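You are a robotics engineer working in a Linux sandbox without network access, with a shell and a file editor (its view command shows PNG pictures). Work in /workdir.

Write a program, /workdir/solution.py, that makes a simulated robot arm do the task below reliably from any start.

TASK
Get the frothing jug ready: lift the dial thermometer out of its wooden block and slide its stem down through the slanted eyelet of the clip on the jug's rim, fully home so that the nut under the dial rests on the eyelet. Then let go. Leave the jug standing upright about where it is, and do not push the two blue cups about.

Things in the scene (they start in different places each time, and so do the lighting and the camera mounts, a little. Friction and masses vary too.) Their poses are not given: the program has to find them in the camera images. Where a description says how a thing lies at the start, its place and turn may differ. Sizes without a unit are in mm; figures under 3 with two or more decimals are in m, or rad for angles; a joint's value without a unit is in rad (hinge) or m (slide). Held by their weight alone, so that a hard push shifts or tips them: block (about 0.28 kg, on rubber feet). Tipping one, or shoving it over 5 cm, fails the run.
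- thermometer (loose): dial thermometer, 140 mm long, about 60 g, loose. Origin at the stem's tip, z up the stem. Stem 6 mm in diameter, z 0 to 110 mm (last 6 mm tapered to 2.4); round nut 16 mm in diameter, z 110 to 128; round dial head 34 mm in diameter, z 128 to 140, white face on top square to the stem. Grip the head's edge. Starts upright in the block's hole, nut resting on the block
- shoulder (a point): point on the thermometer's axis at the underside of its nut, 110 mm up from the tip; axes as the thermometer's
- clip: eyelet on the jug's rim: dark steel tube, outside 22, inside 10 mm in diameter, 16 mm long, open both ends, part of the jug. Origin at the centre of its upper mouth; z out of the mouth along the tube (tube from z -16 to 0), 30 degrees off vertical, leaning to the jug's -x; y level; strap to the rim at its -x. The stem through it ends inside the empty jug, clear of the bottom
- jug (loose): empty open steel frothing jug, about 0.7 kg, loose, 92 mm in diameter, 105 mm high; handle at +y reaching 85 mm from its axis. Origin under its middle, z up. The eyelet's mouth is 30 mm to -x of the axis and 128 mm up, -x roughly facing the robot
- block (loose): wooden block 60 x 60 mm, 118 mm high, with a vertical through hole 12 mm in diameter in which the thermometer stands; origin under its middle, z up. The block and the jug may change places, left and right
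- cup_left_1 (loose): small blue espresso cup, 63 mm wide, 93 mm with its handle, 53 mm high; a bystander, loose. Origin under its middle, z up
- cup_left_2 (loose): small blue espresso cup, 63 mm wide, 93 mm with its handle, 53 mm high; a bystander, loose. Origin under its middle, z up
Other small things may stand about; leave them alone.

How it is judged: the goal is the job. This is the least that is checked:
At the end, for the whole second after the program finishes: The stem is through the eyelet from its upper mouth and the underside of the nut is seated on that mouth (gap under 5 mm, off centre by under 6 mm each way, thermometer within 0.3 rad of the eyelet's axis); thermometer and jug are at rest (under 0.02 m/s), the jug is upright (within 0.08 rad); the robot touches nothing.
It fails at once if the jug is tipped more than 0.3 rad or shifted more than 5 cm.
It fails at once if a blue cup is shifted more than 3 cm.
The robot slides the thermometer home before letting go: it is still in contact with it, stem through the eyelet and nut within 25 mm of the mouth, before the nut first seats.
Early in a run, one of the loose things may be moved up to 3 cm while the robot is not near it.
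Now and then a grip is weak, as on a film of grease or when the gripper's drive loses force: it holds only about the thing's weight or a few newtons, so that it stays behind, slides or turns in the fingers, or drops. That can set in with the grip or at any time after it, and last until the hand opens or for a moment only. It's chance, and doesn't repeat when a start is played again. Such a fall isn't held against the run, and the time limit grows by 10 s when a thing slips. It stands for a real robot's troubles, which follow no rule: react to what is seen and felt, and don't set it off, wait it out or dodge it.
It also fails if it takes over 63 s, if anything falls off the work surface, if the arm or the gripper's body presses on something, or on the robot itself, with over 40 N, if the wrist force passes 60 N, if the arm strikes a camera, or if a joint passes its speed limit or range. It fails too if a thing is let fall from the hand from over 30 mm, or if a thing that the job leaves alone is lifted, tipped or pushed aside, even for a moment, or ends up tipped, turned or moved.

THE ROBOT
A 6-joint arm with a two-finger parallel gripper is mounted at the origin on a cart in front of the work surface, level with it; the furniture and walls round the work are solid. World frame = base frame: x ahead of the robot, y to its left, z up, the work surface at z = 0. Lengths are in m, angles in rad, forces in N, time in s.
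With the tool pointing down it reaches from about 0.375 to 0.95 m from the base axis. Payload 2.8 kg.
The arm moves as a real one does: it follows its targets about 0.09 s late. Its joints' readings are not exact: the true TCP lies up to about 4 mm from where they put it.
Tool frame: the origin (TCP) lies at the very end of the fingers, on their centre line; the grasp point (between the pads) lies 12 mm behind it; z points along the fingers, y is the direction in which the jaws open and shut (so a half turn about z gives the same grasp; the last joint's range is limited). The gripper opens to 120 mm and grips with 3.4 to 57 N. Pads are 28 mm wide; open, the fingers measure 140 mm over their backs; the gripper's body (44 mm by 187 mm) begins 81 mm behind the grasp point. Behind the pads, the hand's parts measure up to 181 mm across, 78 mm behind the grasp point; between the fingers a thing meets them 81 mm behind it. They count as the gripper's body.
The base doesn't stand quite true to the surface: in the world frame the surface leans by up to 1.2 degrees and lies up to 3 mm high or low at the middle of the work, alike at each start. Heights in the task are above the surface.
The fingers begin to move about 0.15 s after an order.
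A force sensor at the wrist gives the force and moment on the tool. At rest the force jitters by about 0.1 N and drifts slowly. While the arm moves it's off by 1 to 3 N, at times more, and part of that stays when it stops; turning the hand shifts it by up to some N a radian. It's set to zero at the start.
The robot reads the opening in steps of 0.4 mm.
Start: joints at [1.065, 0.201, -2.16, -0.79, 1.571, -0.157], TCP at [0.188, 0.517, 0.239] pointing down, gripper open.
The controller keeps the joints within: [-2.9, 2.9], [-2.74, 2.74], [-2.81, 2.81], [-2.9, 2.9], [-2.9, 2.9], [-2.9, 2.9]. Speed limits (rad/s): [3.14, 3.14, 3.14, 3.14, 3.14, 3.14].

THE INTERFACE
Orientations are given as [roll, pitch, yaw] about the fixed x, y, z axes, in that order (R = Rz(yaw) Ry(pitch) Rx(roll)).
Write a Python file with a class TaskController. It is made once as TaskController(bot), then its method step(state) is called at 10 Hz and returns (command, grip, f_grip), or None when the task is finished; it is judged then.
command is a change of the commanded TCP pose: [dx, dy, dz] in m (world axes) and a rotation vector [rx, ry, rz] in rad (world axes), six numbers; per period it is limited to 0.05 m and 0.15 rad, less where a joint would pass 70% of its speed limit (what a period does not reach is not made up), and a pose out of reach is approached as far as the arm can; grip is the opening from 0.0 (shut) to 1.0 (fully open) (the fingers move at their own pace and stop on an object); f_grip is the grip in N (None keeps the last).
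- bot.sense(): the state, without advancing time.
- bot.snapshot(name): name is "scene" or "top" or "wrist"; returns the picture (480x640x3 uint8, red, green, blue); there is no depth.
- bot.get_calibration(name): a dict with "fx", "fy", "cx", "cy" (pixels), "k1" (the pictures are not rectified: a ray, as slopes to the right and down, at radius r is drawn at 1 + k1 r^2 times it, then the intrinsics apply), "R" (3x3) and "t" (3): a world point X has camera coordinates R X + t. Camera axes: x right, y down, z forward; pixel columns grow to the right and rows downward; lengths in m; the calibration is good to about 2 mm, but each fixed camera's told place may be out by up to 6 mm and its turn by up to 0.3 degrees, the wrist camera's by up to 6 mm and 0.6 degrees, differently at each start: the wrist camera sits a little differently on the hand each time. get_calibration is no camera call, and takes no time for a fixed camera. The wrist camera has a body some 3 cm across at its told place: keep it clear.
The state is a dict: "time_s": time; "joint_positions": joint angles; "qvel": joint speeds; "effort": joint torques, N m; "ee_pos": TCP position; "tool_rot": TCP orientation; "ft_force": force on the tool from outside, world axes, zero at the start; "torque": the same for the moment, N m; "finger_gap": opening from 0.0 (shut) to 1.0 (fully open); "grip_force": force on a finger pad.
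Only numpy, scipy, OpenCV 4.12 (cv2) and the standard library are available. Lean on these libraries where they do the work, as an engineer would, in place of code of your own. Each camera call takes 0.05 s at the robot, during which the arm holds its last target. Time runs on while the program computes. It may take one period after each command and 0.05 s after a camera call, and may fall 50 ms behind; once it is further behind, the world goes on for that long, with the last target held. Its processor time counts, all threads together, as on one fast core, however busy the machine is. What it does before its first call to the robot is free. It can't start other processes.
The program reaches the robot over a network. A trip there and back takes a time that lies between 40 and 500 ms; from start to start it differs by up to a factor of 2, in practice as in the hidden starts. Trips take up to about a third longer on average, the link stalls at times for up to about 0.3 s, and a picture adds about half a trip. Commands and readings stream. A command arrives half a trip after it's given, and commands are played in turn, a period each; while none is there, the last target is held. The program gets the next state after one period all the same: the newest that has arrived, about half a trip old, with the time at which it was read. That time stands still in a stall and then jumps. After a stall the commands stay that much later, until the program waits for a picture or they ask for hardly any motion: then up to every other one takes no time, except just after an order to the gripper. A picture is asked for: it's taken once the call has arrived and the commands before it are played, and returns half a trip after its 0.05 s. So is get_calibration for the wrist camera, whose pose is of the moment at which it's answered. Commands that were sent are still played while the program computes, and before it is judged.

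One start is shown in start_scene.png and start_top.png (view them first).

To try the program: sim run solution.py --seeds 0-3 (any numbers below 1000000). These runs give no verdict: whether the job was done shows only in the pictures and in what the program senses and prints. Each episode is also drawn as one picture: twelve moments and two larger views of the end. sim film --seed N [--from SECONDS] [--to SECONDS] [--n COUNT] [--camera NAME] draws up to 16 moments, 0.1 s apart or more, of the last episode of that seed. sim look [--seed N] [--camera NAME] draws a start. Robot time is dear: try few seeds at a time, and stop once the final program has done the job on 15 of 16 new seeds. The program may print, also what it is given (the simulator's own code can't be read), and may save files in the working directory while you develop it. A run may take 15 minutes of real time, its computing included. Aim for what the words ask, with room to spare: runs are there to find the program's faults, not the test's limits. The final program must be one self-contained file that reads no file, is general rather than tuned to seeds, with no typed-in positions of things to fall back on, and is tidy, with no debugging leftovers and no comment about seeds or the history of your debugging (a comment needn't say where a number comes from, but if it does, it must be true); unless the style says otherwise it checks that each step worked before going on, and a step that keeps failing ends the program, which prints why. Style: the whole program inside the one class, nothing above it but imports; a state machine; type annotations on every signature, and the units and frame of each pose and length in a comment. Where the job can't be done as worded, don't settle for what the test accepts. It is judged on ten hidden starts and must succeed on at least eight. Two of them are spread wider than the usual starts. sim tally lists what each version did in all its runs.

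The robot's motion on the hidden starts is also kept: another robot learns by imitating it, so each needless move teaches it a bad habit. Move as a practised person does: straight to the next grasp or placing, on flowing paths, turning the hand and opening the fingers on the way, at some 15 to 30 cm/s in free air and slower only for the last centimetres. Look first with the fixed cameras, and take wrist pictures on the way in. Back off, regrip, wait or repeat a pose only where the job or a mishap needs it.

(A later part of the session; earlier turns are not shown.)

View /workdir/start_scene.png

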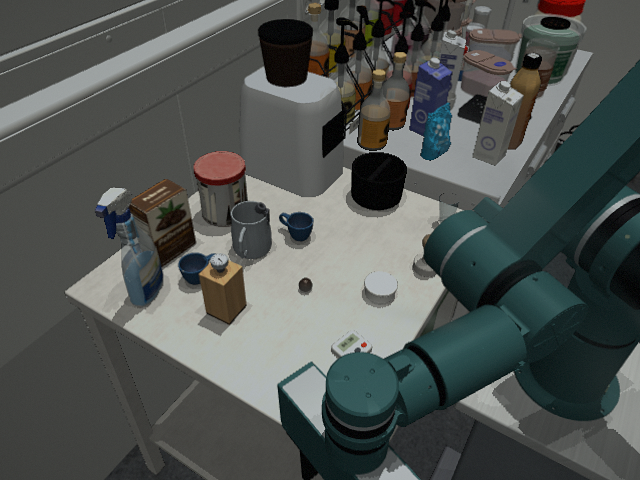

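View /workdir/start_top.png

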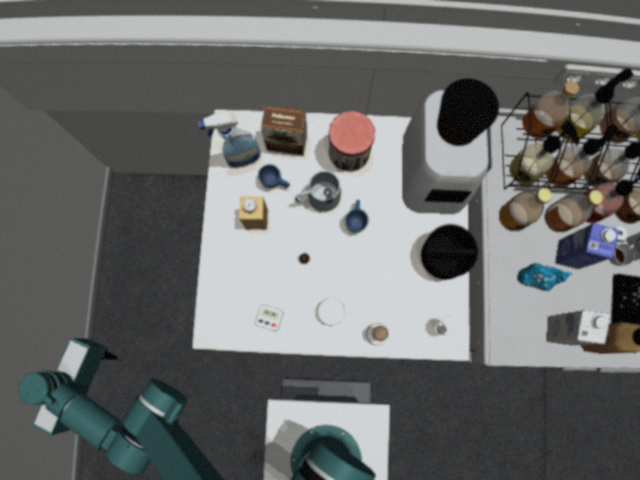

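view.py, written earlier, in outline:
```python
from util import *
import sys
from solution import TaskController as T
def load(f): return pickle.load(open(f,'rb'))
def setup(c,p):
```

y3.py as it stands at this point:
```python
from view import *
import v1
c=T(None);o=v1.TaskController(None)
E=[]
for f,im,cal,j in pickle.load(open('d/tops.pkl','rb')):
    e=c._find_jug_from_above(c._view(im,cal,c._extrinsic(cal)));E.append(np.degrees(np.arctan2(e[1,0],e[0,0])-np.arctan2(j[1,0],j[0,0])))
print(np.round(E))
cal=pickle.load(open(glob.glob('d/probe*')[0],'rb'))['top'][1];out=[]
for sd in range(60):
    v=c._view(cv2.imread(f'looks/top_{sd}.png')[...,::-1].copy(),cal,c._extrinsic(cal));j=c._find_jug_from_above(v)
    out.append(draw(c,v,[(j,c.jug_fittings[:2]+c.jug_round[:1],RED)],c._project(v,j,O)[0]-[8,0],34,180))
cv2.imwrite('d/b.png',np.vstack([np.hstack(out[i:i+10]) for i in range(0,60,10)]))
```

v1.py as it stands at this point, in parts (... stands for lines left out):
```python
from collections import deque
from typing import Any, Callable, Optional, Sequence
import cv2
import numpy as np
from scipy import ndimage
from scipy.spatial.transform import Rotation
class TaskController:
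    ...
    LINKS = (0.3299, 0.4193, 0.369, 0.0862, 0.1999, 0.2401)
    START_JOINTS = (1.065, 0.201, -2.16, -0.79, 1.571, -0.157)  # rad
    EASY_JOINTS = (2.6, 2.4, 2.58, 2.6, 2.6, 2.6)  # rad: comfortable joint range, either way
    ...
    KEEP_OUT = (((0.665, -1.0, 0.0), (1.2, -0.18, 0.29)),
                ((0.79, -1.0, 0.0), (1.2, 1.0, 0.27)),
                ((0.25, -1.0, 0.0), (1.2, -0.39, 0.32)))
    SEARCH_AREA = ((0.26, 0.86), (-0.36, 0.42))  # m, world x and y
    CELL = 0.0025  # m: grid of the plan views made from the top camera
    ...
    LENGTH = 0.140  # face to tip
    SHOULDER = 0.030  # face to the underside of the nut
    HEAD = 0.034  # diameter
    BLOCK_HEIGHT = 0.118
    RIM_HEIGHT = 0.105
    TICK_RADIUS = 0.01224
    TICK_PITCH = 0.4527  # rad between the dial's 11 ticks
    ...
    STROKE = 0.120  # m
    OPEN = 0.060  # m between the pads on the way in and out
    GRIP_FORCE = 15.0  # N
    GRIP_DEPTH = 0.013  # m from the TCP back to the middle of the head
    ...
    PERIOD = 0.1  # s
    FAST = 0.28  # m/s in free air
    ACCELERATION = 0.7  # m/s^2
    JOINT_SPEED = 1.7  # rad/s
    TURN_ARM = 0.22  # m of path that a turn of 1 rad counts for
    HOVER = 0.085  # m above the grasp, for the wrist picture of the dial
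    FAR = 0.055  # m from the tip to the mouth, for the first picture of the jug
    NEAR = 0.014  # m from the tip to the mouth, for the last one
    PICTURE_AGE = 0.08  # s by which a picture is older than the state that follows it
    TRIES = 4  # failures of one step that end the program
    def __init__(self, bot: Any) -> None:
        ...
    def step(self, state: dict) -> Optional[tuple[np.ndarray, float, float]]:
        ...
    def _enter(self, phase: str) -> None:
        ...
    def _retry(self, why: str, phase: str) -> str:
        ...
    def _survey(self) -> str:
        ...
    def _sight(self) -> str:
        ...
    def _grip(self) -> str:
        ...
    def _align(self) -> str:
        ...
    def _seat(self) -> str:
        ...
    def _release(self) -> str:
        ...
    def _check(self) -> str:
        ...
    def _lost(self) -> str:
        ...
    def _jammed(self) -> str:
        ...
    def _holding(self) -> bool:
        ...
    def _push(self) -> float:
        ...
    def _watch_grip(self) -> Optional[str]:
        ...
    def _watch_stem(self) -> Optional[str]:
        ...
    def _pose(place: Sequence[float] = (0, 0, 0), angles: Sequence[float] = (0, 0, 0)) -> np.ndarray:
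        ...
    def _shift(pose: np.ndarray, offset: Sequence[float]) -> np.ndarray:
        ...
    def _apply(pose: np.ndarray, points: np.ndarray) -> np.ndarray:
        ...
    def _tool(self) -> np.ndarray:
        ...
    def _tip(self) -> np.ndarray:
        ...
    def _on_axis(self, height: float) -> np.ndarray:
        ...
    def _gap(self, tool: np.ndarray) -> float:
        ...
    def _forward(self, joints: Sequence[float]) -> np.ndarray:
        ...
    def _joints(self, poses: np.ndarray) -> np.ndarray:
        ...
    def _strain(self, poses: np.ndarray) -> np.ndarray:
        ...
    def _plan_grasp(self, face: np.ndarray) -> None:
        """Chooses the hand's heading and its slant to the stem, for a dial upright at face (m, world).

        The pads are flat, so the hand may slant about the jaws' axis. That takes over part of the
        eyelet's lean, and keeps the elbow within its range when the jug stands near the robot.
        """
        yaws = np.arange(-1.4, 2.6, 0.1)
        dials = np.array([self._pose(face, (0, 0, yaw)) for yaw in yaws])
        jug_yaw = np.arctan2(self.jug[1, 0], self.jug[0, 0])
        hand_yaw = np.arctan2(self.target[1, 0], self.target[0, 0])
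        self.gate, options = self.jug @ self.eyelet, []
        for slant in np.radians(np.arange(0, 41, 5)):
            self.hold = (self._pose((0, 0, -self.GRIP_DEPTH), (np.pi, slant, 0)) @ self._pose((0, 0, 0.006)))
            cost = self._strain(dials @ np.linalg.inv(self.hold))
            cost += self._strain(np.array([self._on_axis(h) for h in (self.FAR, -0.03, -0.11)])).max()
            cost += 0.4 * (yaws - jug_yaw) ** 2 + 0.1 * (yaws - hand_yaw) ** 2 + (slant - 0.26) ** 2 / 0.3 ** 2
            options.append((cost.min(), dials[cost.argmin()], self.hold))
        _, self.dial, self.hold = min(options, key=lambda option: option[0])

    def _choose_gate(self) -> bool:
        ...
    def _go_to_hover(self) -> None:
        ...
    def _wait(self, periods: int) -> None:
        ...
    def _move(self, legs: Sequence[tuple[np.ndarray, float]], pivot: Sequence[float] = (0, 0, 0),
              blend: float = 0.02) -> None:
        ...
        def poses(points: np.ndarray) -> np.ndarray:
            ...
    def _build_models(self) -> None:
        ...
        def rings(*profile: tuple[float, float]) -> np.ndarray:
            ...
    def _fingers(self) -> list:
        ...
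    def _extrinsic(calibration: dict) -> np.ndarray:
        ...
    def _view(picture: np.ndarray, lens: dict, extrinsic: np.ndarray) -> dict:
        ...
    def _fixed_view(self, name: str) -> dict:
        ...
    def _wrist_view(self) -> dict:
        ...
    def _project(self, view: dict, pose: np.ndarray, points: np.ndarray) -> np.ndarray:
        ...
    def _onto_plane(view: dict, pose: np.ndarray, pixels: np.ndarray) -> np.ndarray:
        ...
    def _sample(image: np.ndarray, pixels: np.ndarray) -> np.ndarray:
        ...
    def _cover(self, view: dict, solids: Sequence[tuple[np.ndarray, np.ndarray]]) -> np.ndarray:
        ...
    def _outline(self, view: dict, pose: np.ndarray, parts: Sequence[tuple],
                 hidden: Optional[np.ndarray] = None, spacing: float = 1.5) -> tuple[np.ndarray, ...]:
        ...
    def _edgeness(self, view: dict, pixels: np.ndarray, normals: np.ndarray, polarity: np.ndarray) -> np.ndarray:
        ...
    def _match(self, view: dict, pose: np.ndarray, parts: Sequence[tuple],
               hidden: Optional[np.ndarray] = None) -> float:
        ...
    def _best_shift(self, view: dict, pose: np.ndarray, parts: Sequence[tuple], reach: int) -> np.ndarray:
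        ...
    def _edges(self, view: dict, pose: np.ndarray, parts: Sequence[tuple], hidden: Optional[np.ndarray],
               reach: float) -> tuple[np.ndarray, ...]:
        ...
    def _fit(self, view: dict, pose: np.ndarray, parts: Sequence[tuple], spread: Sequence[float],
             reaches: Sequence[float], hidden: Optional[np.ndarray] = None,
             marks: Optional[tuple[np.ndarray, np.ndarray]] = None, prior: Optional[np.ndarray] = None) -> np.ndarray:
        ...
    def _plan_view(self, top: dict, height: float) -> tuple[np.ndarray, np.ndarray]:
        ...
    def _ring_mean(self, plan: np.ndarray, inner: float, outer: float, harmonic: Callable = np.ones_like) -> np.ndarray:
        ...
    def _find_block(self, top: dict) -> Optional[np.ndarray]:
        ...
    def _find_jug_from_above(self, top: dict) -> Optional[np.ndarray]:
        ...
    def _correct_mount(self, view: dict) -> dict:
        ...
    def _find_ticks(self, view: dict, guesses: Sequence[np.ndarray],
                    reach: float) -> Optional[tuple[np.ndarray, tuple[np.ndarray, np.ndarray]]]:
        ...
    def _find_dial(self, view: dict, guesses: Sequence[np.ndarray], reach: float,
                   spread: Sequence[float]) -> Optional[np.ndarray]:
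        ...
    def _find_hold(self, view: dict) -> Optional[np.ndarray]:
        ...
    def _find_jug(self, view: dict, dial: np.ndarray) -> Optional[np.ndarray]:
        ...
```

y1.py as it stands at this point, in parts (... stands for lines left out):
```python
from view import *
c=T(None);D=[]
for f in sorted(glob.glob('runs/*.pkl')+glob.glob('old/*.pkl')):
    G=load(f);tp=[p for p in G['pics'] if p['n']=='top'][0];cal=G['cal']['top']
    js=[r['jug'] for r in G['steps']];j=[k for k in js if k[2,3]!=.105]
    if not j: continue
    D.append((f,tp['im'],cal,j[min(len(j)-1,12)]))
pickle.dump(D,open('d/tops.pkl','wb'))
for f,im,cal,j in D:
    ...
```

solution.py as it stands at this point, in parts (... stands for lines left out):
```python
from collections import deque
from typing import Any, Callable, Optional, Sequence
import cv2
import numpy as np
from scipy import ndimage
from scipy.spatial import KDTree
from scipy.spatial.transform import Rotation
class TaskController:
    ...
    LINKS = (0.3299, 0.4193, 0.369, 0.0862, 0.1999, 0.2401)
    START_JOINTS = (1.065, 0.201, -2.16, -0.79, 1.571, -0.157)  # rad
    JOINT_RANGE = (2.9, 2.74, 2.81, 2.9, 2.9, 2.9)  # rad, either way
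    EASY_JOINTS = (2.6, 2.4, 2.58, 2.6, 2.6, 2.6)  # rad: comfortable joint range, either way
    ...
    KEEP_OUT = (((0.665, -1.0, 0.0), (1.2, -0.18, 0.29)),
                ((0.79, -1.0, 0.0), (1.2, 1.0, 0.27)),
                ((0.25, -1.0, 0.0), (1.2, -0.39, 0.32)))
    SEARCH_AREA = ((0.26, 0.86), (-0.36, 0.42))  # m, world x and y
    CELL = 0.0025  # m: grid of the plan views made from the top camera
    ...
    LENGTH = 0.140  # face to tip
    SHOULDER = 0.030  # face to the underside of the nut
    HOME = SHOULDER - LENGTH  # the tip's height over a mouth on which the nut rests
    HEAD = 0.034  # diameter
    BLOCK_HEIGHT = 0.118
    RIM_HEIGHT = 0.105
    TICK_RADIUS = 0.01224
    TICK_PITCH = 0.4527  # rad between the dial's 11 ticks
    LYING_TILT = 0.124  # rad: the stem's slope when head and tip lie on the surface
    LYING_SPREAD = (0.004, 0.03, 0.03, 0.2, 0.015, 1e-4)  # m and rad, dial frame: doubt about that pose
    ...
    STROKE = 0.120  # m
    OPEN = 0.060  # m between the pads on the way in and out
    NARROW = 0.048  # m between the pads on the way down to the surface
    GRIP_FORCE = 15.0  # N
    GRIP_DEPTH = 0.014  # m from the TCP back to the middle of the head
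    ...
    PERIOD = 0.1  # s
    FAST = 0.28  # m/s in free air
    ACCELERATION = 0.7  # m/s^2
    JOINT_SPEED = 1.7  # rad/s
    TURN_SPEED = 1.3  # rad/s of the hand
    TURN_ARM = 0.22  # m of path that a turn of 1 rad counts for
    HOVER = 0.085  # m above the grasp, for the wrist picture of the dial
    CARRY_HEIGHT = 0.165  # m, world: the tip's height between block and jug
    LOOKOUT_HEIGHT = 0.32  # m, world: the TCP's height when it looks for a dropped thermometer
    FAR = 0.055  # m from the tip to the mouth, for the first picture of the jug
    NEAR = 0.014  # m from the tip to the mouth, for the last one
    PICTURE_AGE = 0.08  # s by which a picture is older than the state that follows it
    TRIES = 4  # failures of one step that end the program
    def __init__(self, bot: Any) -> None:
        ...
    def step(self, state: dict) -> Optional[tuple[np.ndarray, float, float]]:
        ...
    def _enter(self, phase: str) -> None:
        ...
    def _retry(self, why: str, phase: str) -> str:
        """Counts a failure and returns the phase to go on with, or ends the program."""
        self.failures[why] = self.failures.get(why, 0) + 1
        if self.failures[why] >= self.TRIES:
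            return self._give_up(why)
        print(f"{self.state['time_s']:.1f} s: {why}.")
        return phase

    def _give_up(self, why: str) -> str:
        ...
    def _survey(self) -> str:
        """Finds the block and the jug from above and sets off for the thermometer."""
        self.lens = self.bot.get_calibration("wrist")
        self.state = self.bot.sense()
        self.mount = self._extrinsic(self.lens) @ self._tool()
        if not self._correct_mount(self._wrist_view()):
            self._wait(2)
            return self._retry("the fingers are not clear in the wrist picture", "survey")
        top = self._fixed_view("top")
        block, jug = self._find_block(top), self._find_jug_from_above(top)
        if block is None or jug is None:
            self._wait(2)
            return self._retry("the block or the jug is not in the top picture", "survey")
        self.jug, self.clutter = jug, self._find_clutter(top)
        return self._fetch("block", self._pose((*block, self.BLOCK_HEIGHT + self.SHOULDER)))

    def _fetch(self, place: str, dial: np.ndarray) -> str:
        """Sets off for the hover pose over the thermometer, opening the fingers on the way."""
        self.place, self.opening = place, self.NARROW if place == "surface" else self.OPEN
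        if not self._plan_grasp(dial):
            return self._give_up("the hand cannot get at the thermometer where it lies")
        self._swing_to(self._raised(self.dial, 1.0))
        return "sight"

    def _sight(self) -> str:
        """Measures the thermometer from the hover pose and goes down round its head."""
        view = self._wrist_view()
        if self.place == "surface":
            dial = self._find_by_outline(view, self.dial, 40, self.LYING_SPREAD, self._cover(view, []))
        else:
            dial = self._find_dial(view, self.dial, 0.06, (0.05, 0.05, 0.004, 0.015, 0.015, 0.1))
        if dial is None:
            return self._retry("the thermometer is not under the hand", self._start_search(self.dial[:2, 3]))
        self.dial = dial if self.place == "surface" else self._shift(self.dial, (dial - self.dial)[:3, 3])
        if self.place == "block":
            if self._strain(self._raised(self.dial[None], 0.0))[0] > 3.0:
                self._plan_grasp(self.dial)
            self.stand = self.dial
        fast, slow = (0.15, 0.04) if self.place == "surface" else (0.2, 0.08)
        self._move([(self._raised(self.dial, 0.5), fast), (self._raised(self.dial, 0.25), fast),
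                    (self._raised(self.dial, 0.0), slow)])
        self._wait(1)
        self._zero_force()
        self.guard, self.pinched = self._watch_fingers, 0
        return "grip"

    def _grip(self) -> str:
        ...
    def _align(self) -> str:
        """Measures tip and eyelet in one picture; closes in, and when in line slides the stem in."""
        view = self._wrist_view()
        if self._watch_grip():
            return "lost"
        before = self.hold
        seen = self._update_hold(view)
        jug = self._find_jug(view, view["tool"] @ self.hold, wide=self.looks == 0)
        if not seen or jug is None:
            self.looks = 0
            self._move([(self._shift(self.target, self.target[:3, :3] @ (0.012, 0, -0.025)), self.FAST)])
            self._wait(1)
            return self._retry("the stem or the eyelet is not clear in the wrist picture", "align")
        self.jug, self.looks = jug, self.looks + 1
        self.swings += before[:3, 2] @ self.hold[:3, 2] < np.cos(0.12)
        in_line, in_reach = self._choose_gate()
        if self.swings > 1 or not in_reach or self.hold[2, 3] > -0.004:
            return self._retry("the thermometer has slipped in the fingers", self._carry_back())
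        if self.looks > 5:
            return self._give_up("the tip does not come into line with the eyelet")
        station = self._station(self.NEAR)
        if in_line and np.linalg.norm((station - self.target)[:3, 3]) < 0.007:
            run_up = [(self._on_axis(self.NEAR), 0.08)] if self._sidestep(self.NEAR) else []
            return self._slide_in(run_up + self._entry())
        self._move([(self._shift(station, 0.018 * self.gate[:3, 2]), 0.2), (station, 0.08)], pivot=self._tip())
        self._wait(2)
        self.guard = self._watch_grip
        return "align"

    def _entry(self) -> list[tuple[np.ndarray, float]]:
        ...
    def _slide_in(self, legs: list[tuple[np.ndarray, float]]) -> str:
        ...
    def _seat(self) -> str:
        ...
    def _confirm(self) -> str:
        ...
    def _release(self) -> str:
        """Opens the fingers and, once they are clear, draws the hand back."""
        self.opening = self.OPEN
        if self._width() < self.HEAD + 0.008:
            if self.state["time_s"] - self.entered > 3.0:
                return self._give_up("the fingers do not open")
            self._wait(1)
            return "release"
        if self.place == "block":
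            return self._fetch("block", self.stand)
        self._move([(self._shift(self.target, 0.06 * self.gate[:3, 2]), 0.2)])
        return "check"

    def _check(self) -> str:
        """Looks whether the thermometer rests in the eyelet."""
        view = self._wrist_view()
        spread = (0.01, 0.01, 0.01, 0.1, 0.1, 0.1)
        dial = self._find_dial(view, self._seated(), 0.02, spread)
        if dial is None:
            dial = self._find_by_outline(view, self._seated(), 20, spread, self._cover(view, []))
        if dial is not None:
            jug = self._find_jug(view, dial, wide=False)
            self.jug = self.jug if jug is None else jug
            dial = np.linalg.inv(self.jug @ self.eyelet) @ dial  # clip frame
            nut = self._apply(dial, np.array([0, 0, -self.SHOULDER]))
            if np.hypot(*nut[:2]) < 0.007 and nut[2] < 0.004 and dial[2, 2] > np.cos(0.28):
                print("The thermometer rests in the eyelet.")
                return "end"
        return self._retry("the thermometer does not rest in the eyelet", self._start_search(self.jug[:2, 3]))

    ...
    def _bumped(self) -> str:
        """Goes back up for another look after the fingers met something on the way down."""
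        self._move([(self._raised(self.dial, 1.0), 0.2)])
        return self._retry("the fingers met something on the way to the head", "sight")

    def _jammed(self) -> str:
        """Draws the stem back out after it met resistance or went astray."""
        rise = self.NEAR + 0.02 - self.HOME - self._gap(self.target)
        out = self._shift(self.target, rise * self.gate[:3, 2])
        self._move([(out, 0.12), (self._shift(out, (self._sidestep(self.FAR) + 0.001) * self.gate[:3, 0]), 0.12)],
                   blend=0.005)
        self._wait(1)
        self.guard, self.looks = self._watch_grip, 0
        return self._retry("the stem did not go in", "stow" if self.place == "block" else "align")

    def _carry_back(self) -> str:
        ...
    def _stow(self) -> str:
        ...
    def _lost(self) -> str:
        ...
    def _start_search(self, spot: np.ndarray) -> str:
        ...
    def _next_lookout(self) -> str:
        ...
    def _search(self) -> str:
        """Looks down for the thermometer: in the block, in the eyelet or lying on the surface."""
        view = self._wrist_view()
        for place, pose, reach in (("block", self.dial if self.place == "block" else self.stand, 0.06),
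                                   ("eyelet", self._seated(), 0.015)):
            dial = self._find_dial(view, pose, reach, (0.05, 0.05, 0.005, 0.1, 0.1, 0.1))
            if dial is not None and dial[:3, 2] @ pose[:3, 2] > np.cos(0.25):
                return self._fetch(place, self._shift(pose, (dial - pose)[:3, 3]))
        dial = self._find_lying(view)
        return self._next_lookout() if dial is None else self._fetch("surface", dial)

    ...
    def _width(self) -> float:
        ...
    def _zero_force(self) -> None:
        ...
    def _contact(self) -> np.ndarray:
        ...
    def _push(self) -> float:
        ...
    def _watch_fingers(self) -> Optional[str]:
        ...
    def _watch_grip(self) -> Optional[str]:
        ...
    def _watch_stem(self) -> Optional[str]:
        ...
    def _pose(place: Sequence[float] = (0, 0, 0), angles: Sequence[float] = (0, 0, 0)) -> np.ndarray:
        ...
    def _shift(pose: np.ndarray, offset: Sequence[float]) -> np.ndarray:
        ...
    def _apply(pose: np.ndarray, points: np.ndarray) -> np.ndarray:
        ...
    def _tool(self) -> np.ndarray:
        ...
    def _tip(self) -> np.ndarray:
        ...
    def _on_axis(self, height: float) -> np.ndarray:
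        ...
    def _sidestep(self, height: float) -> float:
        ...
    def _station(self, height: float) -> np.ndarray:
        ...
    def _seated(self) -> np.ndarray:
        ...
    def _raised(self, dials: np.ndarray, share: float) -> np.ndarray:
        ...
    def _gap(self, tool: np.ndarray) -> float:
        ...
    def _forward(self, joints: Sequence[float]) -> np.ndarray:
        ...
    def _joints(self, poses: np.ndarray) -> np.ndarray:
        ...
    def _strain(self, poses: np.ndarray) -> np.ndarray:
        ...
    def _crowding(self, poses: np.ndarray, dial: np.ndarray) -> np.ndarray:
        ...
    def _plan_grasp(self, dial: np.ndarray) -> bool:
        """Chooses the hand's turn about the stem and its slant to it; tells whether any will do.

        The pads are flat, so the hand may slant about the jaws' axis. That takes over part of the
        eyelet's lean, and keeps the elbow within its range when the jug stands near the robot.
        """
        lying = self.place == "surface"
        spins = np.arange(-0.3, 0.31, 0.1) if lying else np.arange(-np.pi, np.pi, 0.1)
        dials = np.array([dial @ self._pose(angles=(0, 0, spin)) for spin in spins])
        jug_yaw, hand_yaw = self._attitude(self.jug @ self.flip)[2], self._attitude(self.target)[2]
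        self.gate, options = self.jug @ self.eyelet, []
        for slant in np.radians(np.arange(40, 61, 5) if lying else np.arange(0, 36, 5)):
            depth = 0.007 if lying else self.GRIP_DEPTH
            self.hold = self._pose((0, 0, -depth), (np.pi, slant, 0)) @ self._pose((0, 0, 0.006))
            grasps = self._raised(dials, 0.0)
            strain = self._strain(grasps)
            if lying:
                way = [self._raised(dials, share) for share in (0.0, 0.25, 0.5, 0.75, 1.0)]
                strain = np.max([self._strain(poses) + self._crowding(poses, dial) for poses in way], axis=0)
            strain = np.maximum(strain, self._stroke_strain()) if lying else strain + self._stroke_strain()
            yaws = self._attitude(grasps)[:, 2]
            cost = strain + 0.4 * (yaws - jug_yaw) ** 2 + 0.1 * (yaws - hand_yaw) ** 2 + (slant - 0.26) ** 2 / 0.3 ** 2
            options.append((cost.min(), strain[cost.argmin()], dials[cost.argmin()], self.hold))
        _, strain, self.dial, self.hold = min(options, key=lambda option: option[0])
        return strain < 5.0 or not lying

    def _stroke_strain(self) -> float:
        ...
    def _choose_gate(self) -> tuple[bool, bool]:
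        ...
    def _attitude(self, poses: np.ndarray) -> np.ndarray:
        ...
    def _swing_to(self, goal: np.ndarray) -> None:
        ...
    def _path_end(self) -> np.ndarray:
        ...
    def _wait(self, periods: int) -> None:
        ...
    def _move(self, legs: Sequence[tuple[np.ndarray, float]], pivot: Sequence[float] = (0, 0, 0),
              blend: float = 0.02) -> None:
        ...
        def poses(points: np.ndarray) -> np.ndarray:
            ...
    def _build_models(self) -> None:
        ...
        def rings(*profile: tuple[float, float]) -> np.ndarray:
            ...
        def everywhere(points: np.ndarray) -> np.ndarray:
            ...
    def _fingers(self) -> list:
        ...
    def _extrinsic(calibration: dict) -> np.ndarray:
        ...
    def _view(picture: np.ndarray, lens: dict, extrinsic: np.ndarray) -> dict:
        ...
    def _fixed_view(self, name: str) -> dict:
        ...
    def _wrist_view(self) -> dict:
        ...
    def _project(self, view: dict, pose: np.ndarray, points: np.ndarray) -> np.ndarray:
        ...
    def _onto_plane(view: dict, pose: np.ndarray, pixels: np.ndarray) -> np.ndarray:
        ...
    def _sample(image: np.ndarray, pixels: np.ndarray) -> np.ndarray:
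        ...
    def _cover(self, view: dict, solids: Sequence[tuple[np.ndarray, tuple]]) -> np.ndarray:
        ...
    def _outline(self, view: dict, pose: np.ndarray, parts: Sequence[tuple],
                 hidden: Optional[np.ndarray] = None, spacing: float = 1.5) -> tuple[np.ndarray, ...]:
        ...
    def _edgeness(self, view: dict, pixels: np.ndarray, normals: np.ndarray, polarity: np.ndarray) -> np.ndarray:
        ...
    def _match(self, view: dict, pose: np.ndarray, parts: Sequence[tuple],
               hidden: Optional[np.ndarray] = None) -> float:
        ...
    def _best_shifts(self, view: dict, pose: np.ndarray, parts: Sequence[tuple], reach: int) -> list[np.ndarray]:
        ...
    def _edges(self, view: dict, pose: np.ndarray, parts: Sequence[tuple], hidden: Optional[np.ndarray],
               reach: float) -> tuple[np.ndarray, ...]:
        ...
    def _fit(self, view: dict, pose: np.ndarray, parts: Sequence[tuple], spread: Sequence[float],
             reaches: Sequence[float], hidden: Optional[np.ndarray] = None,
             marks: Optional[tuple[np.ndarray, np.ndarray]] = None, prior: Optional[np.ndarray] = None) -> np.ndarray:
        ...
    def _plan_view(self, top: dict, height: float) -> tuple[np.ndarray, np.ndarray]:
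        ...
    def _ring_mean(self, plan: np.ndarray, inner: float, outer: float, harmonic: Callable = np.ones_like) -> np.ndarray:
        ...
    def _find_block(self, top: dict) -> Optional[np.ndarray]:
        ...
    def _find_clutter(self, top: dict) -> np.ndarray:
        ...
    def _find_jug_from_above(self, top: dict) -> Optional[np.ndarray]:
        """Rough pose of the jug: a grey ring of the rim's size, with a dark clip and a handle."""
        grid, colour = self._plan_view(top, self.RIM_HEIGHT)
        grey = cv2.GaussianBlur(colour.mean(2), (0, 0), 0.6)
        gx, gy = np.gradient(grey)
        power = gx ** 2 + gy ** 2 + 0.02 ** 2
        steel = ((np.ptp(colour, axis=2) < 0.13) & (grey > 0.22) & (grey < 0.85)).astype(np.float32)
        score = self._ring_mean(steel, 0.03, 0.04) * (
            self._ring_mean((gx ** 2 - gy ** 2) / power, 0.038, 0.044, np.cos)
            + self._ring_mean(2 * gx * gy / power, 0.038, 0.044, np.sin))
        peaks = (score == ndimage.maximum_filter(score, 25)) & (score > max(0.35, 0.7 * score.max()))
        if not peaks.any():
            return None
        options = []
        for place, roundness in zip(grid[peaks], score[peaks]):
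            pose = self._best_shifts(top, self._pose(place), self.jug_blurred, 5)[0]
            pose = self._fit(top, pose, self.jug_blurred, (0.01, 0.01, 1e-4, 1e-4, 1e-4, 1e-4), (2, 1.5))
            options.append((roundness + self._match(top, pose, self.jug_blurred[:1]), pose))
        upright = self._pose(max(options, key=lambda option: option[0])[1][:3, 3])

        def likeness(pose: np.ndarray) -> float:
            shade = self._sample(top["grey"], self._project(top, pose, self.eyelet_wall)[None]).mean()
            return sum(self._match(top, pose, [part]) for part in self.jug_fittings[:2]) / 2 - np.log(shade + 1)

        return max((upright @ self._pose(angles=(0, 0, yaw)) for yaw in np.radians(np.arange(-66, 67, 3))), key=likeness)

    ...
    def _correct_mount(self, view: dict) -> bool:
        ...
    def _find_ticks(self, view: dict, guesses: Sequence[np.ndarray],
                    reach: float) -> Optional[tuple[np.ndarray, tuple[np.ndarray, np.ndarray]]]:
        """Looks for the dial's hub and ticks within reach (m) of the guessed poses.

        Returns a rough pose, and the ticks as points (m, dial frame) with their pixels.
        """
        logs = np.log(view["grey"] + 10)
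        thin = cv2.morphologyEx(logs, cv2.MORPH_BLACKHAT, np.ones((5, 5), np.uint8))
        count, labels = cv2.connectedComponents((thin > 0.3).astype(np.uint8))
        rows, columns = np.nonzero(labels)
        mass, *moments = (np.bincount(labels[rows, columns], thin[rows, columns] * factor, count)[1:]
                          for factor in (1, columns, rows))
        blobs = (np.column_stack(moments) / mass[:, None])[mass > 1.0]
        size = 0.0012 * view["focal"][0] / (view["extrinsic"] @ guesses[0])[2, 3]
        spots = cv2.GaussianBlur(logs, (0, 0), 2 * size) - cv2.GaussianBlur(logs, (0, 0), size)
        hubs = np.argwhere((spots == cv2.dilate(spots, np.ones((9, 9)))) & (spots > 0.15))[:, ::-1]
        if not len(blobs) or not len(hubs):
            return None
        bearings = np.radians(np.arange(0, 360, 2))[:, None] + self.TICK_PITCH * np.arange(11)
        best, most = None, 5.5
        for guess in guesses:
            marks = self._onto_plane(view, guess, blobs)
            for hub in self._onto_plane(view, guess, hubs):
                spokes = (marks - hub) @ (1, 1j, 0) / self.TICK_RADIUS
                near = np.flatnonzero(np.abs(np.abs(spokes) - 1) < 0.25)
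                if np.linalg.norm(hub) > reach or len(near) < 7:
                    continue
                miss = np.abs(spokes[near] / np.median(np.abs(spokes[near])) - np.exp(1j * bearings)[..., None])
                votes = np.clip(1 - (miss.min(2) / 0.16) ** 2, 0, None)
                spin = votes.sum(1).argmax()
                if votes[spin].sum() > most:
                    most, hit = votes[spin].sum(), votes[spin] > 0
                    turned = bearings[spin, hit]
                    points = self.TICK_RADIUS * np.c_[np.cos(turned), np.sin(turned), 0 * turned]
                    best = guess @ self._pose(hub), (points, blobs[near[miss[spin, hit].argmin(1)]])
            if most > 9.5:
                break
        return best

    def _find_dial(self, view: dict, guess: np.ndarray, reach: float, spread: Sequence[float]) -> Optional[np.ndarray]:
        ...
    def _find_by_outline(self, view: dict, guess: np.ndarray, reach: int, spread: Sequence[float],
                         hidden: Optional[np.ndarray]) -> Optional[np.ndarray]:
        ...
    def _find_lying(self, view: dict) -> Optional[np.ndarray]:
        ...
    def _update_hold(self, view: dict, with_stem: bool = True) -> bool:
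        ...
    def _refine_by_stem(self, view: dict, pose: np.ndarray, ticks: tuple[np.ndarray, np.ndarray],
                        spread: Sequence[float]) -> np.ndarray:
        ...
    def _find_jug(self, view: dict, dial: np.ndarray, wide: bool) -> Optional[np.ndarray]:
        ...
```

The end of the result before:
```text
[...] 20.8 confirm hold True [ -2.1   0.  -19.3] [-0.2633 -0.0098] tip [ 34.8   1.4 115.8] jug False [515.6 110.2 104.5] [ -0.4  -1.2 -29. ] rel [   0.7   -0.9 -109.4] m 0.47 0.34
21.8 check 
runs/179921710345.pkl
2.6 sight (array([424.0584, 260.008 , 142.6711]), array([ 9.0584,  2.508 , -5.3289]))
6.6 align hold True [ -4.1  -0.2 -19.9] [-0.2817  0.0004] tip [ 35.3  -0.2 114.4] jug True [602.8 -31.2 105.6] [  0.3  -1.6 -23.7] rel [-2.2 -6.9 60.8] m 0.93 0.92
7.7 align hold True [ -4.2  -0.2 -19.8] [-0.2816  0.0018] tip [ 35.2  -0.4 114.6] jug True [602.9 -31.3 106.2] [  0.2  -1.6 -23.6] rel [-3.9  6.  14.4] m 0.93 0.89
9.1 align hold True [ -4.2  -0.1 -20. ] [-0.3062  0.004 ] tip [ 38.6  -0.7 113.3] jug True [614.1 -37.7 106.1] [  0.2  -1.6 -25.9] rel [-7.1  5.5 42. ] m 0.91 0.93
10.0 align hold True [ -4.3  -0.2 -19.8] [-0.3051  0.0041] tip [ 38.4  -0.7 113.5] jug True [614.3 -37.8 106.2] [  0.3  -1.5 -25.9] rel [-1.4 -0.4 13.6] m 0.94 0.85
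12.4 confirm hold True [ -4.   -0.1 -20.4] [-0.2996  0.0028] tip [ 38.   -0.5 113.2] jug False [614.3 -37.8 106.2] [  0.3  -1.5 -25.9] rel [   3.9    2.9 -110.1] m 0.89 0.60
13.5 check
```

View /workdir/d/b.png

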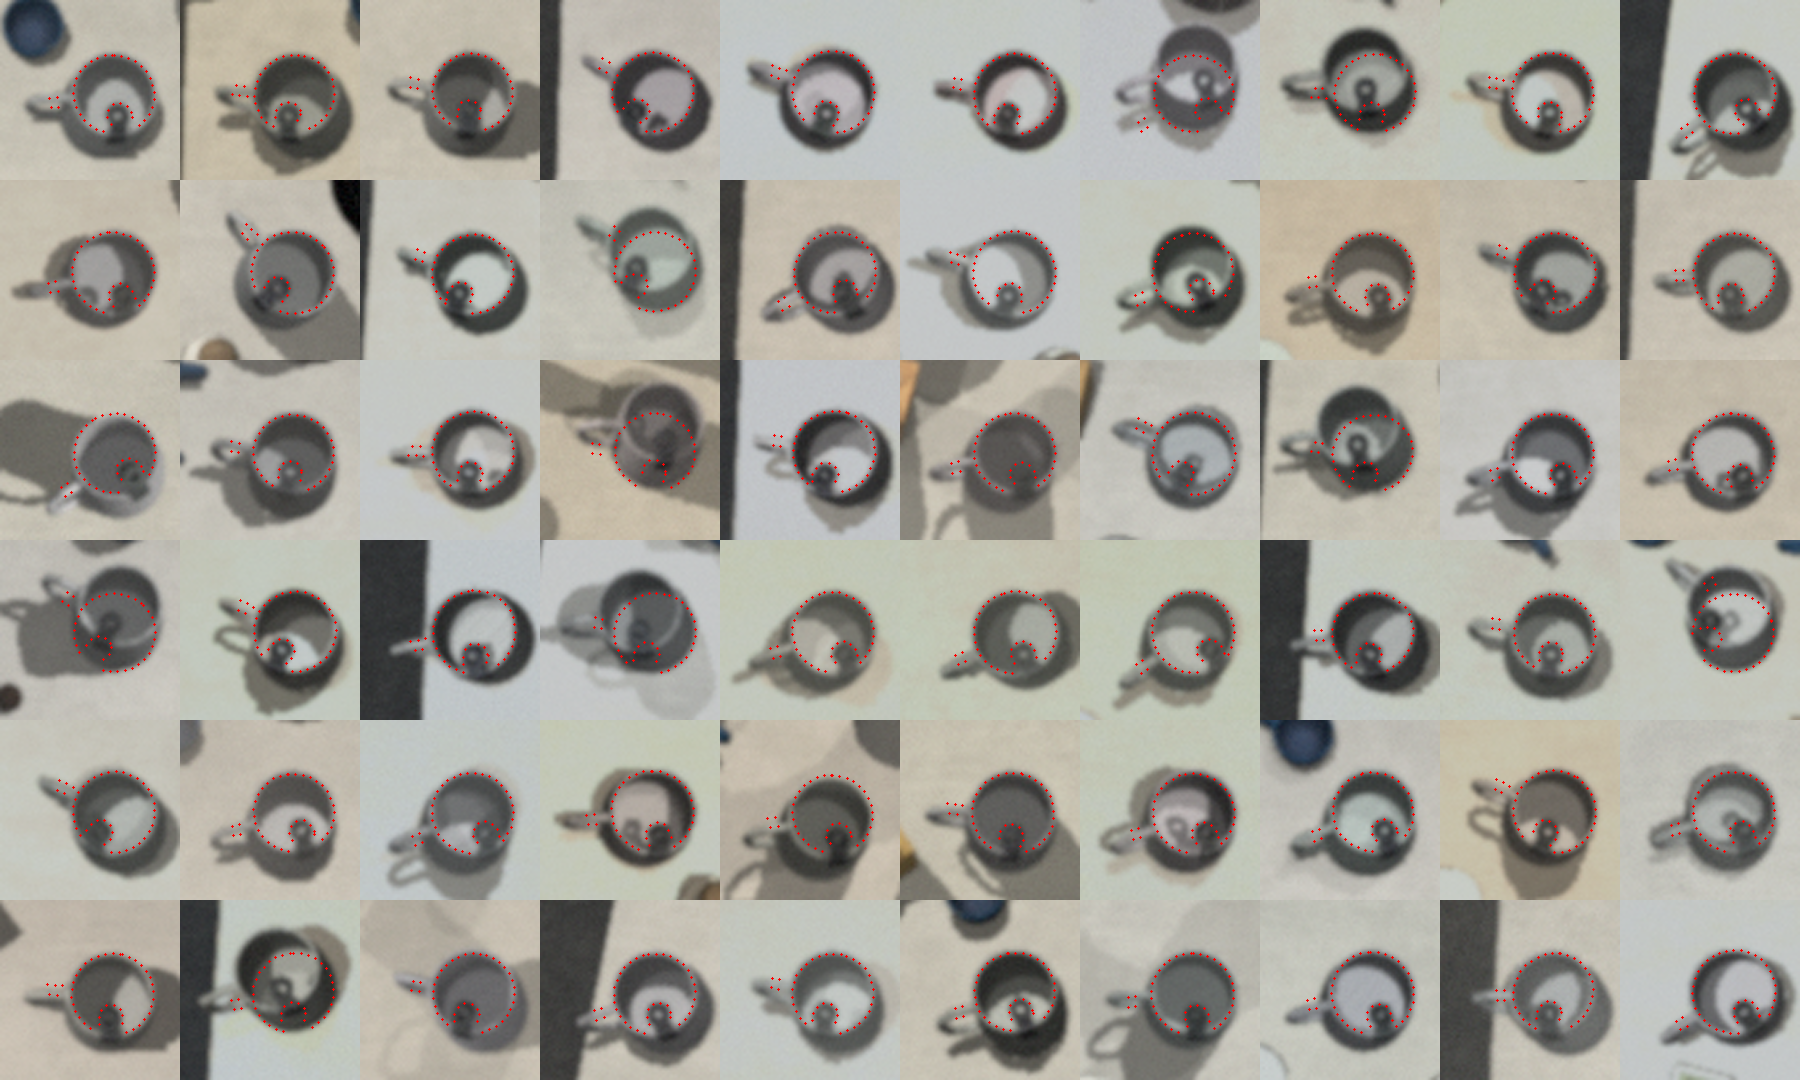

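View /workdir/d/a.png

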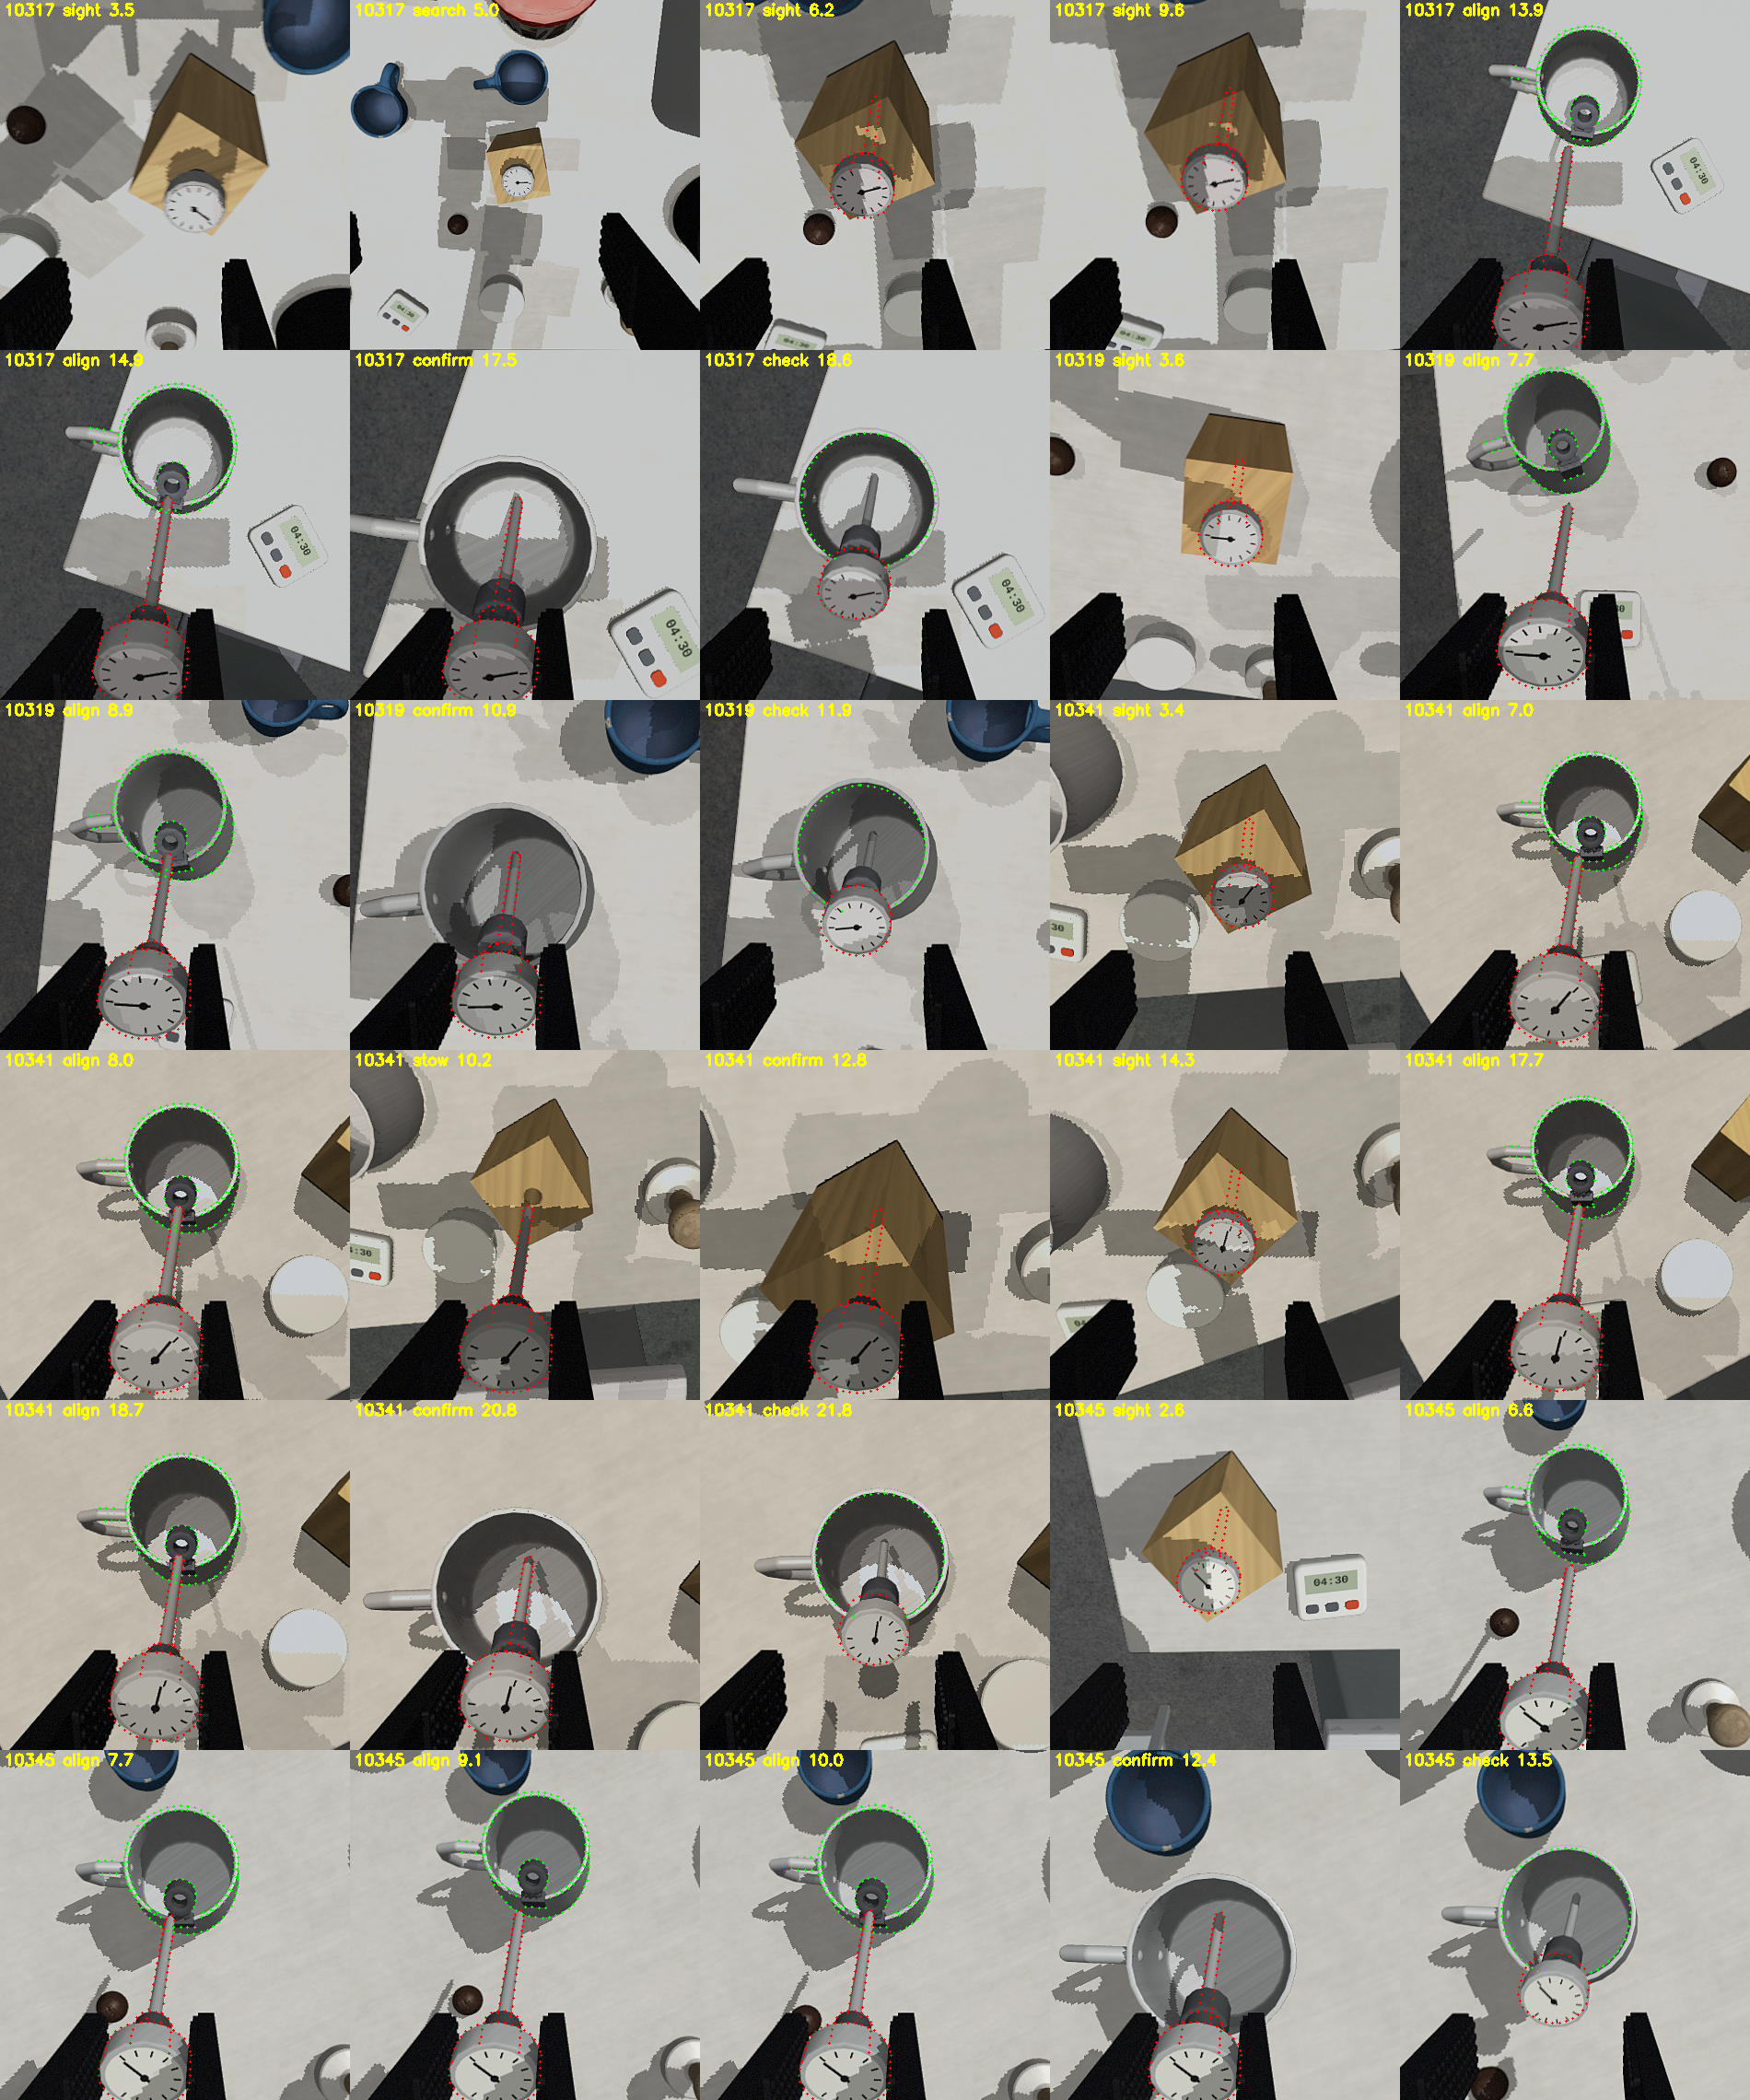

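```bash
cd /workdir; python3 - <<'E'
s=open('solution.py').read()
def rep(a,b):
    global s
    assert a in s,a
    s=s.replace(a,b)
def between(a,b,new):
    global s
    i=s.index(a);j=s.index(b,i);s=s[:i]+new+s[j:]
between("            pose = self._best_shifts(top","        upright = ",'''            for start in self._best_shifts(top, self._pose(place), self.jug_blurred, 14):
                pose = self._fit(top, start, self.jug_blurred, (0.01, 0.01, 1e-4, 1e-4, 1e-4, 1e-4), (2, 1.5))
                options.append((roundness + self._match(top, pose, self.jug_blurred), pose))
''')
rep("        self._swing_to(self._raised(self.dial, 1.0))\n","        self._swing_to(self._raised(self.dial, 1.0))\n        self._wait(1)\n")
rep("        self._move([(self._raised(self.dial, 1.0), 0.2)])\n","        self._move([(self._raised(self.dial, 1.0), 0.2)])\n        self._wait(1)\n")
rep('0.06 * self.gate[:3, 2]), 0.2)])\n','0.06 * self.gate[:3, 2]), 0.2)])\n        self._wait(1)\n')
rep('''        return self._fetch("block", self._pose((*block, self.BLOCK_HEIGHT + self.SHOULDER)))''','''        self.stand = self._pose((*block, self.BLOCK_HEIGHT + self.SHOULDER))
        return self._fetch("block", self.stand)''')
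between('        for place, pose, reach in (("block"',"            dial = self._find_dial",'''        for place, pose, reach in (("block", self.stand, 0.06), ("eyelet", self._seated(), 0.015)):
''')
rep("np.arange(0, 36, 5)","np.arange(0, 41, 5)")
rep('"the thermometer has slipped in the fingers"','"the thermometer cannot be slid home as it is held"')
between("        rise = self.NEAR + 0.02","        out = ",'''        phase = self._retry("the stem did not go in", "stow" if self.place == "block" else "align")
        rise = self.NEAR + 0.02 - self.HOME - self._gap(self.target)
''')
rep('''        return self._retry("the stem did not go in", "stow" if self.place == "block" else "align")\n''',"        return phase\n")
rep("(self._sidestep(self.FAR) + 0.001) * self.gate[:3, 0]), 0.12)],\n                   blend=0.005)","sidestep * self.gate[:3, 0]), 0.12)], blend=0.005)")
rep("        out = self._shift(self.target, rise",'        sidestep = self._sidestep(self.FAR) if self.place == "eyelet" else 0.0\n        out = self._shift(self.target, rise')
rep("        count, labels = cv2.connectedComponents((thin > 0.3).astype(np.uint8))","        dark = (thin > 0.15) & (thin > 0.35 * cv2.dilate(thin, np.ones((5, 5))))\n        count, labels = cv2.connectedComponents(dark.astype(np.uint8))")
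open('solution.py','w').write(s)
E
python3 - <<'E'
from view import *
import time
c=T(None);n=0;bad=0;V=[]
for f in sorted(glob.glob('runs/*.pkl')+glob.glob('old/*.pkl')):
    for p in load(f)['pics']:
        if p['phase'] in('sight','align','confirm','check') and p['n']=='wrist' and p['pre'].get('place')!='surface':
            v=setup(c,p);g=c.dial if p['phase']=='sight' else c._seated() if p['phase']=='check' else v['tool']@c.hold
            t=time.time();r=c._find_ticks(v,[g],.06);t=time.time()-t
            if r is None: print(f[-9:],p['phase'],'%.1f'%p['s']['time_s'],'none');continue
            po=c._fit(v,r[0],[],(.05,.05,.05,.1,.2,.1),(8,4,2,1),marks=r[1]);e=np.linalg.norm(c._project(v,po,r[1][0])-r[1][1],axis=1);V.append([len(e),np.median(e),e.max(),t])
V=np.array(V);print(len(V),np.bincount(V[:,0].astype(int)),np.percentile(V[:,1:],[50,90,100],axis=0))
E
python3 y3.py
```

View /workdir/d/b.png

```text
19524.pkl align 9.8 none
64549.pkl align 16.2 none
64549.pkl align 17.4 none
64549.pkl align 19.6 none
64549.pkl align 20.4 none
64549.pkl align 21.1 none
64549.pkl align 21.8 none
64549.pkl align 23.0 none
64549.pkl align 24.0 none
64549.pkl align 26.5 none
87774.pkl align 6.8 none
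91812.pkl align 8.5 none
91915.pkl align 7.8 none
91915.pkl align 8.6 none
108 [ 0  0  0  0  0  0  0  1  0  0 18 89] [[0.1251 0.3207 0.0195]
 [0.1751 0.7488 0.0264]
 [1.5845 3.9657 0.0346]]
[-0. -1.  1. -3. -1.  0.  3. -0. -2.  2.  1. -4. -1. -2. -3.  1.  1. -5.  4. -2.]
```

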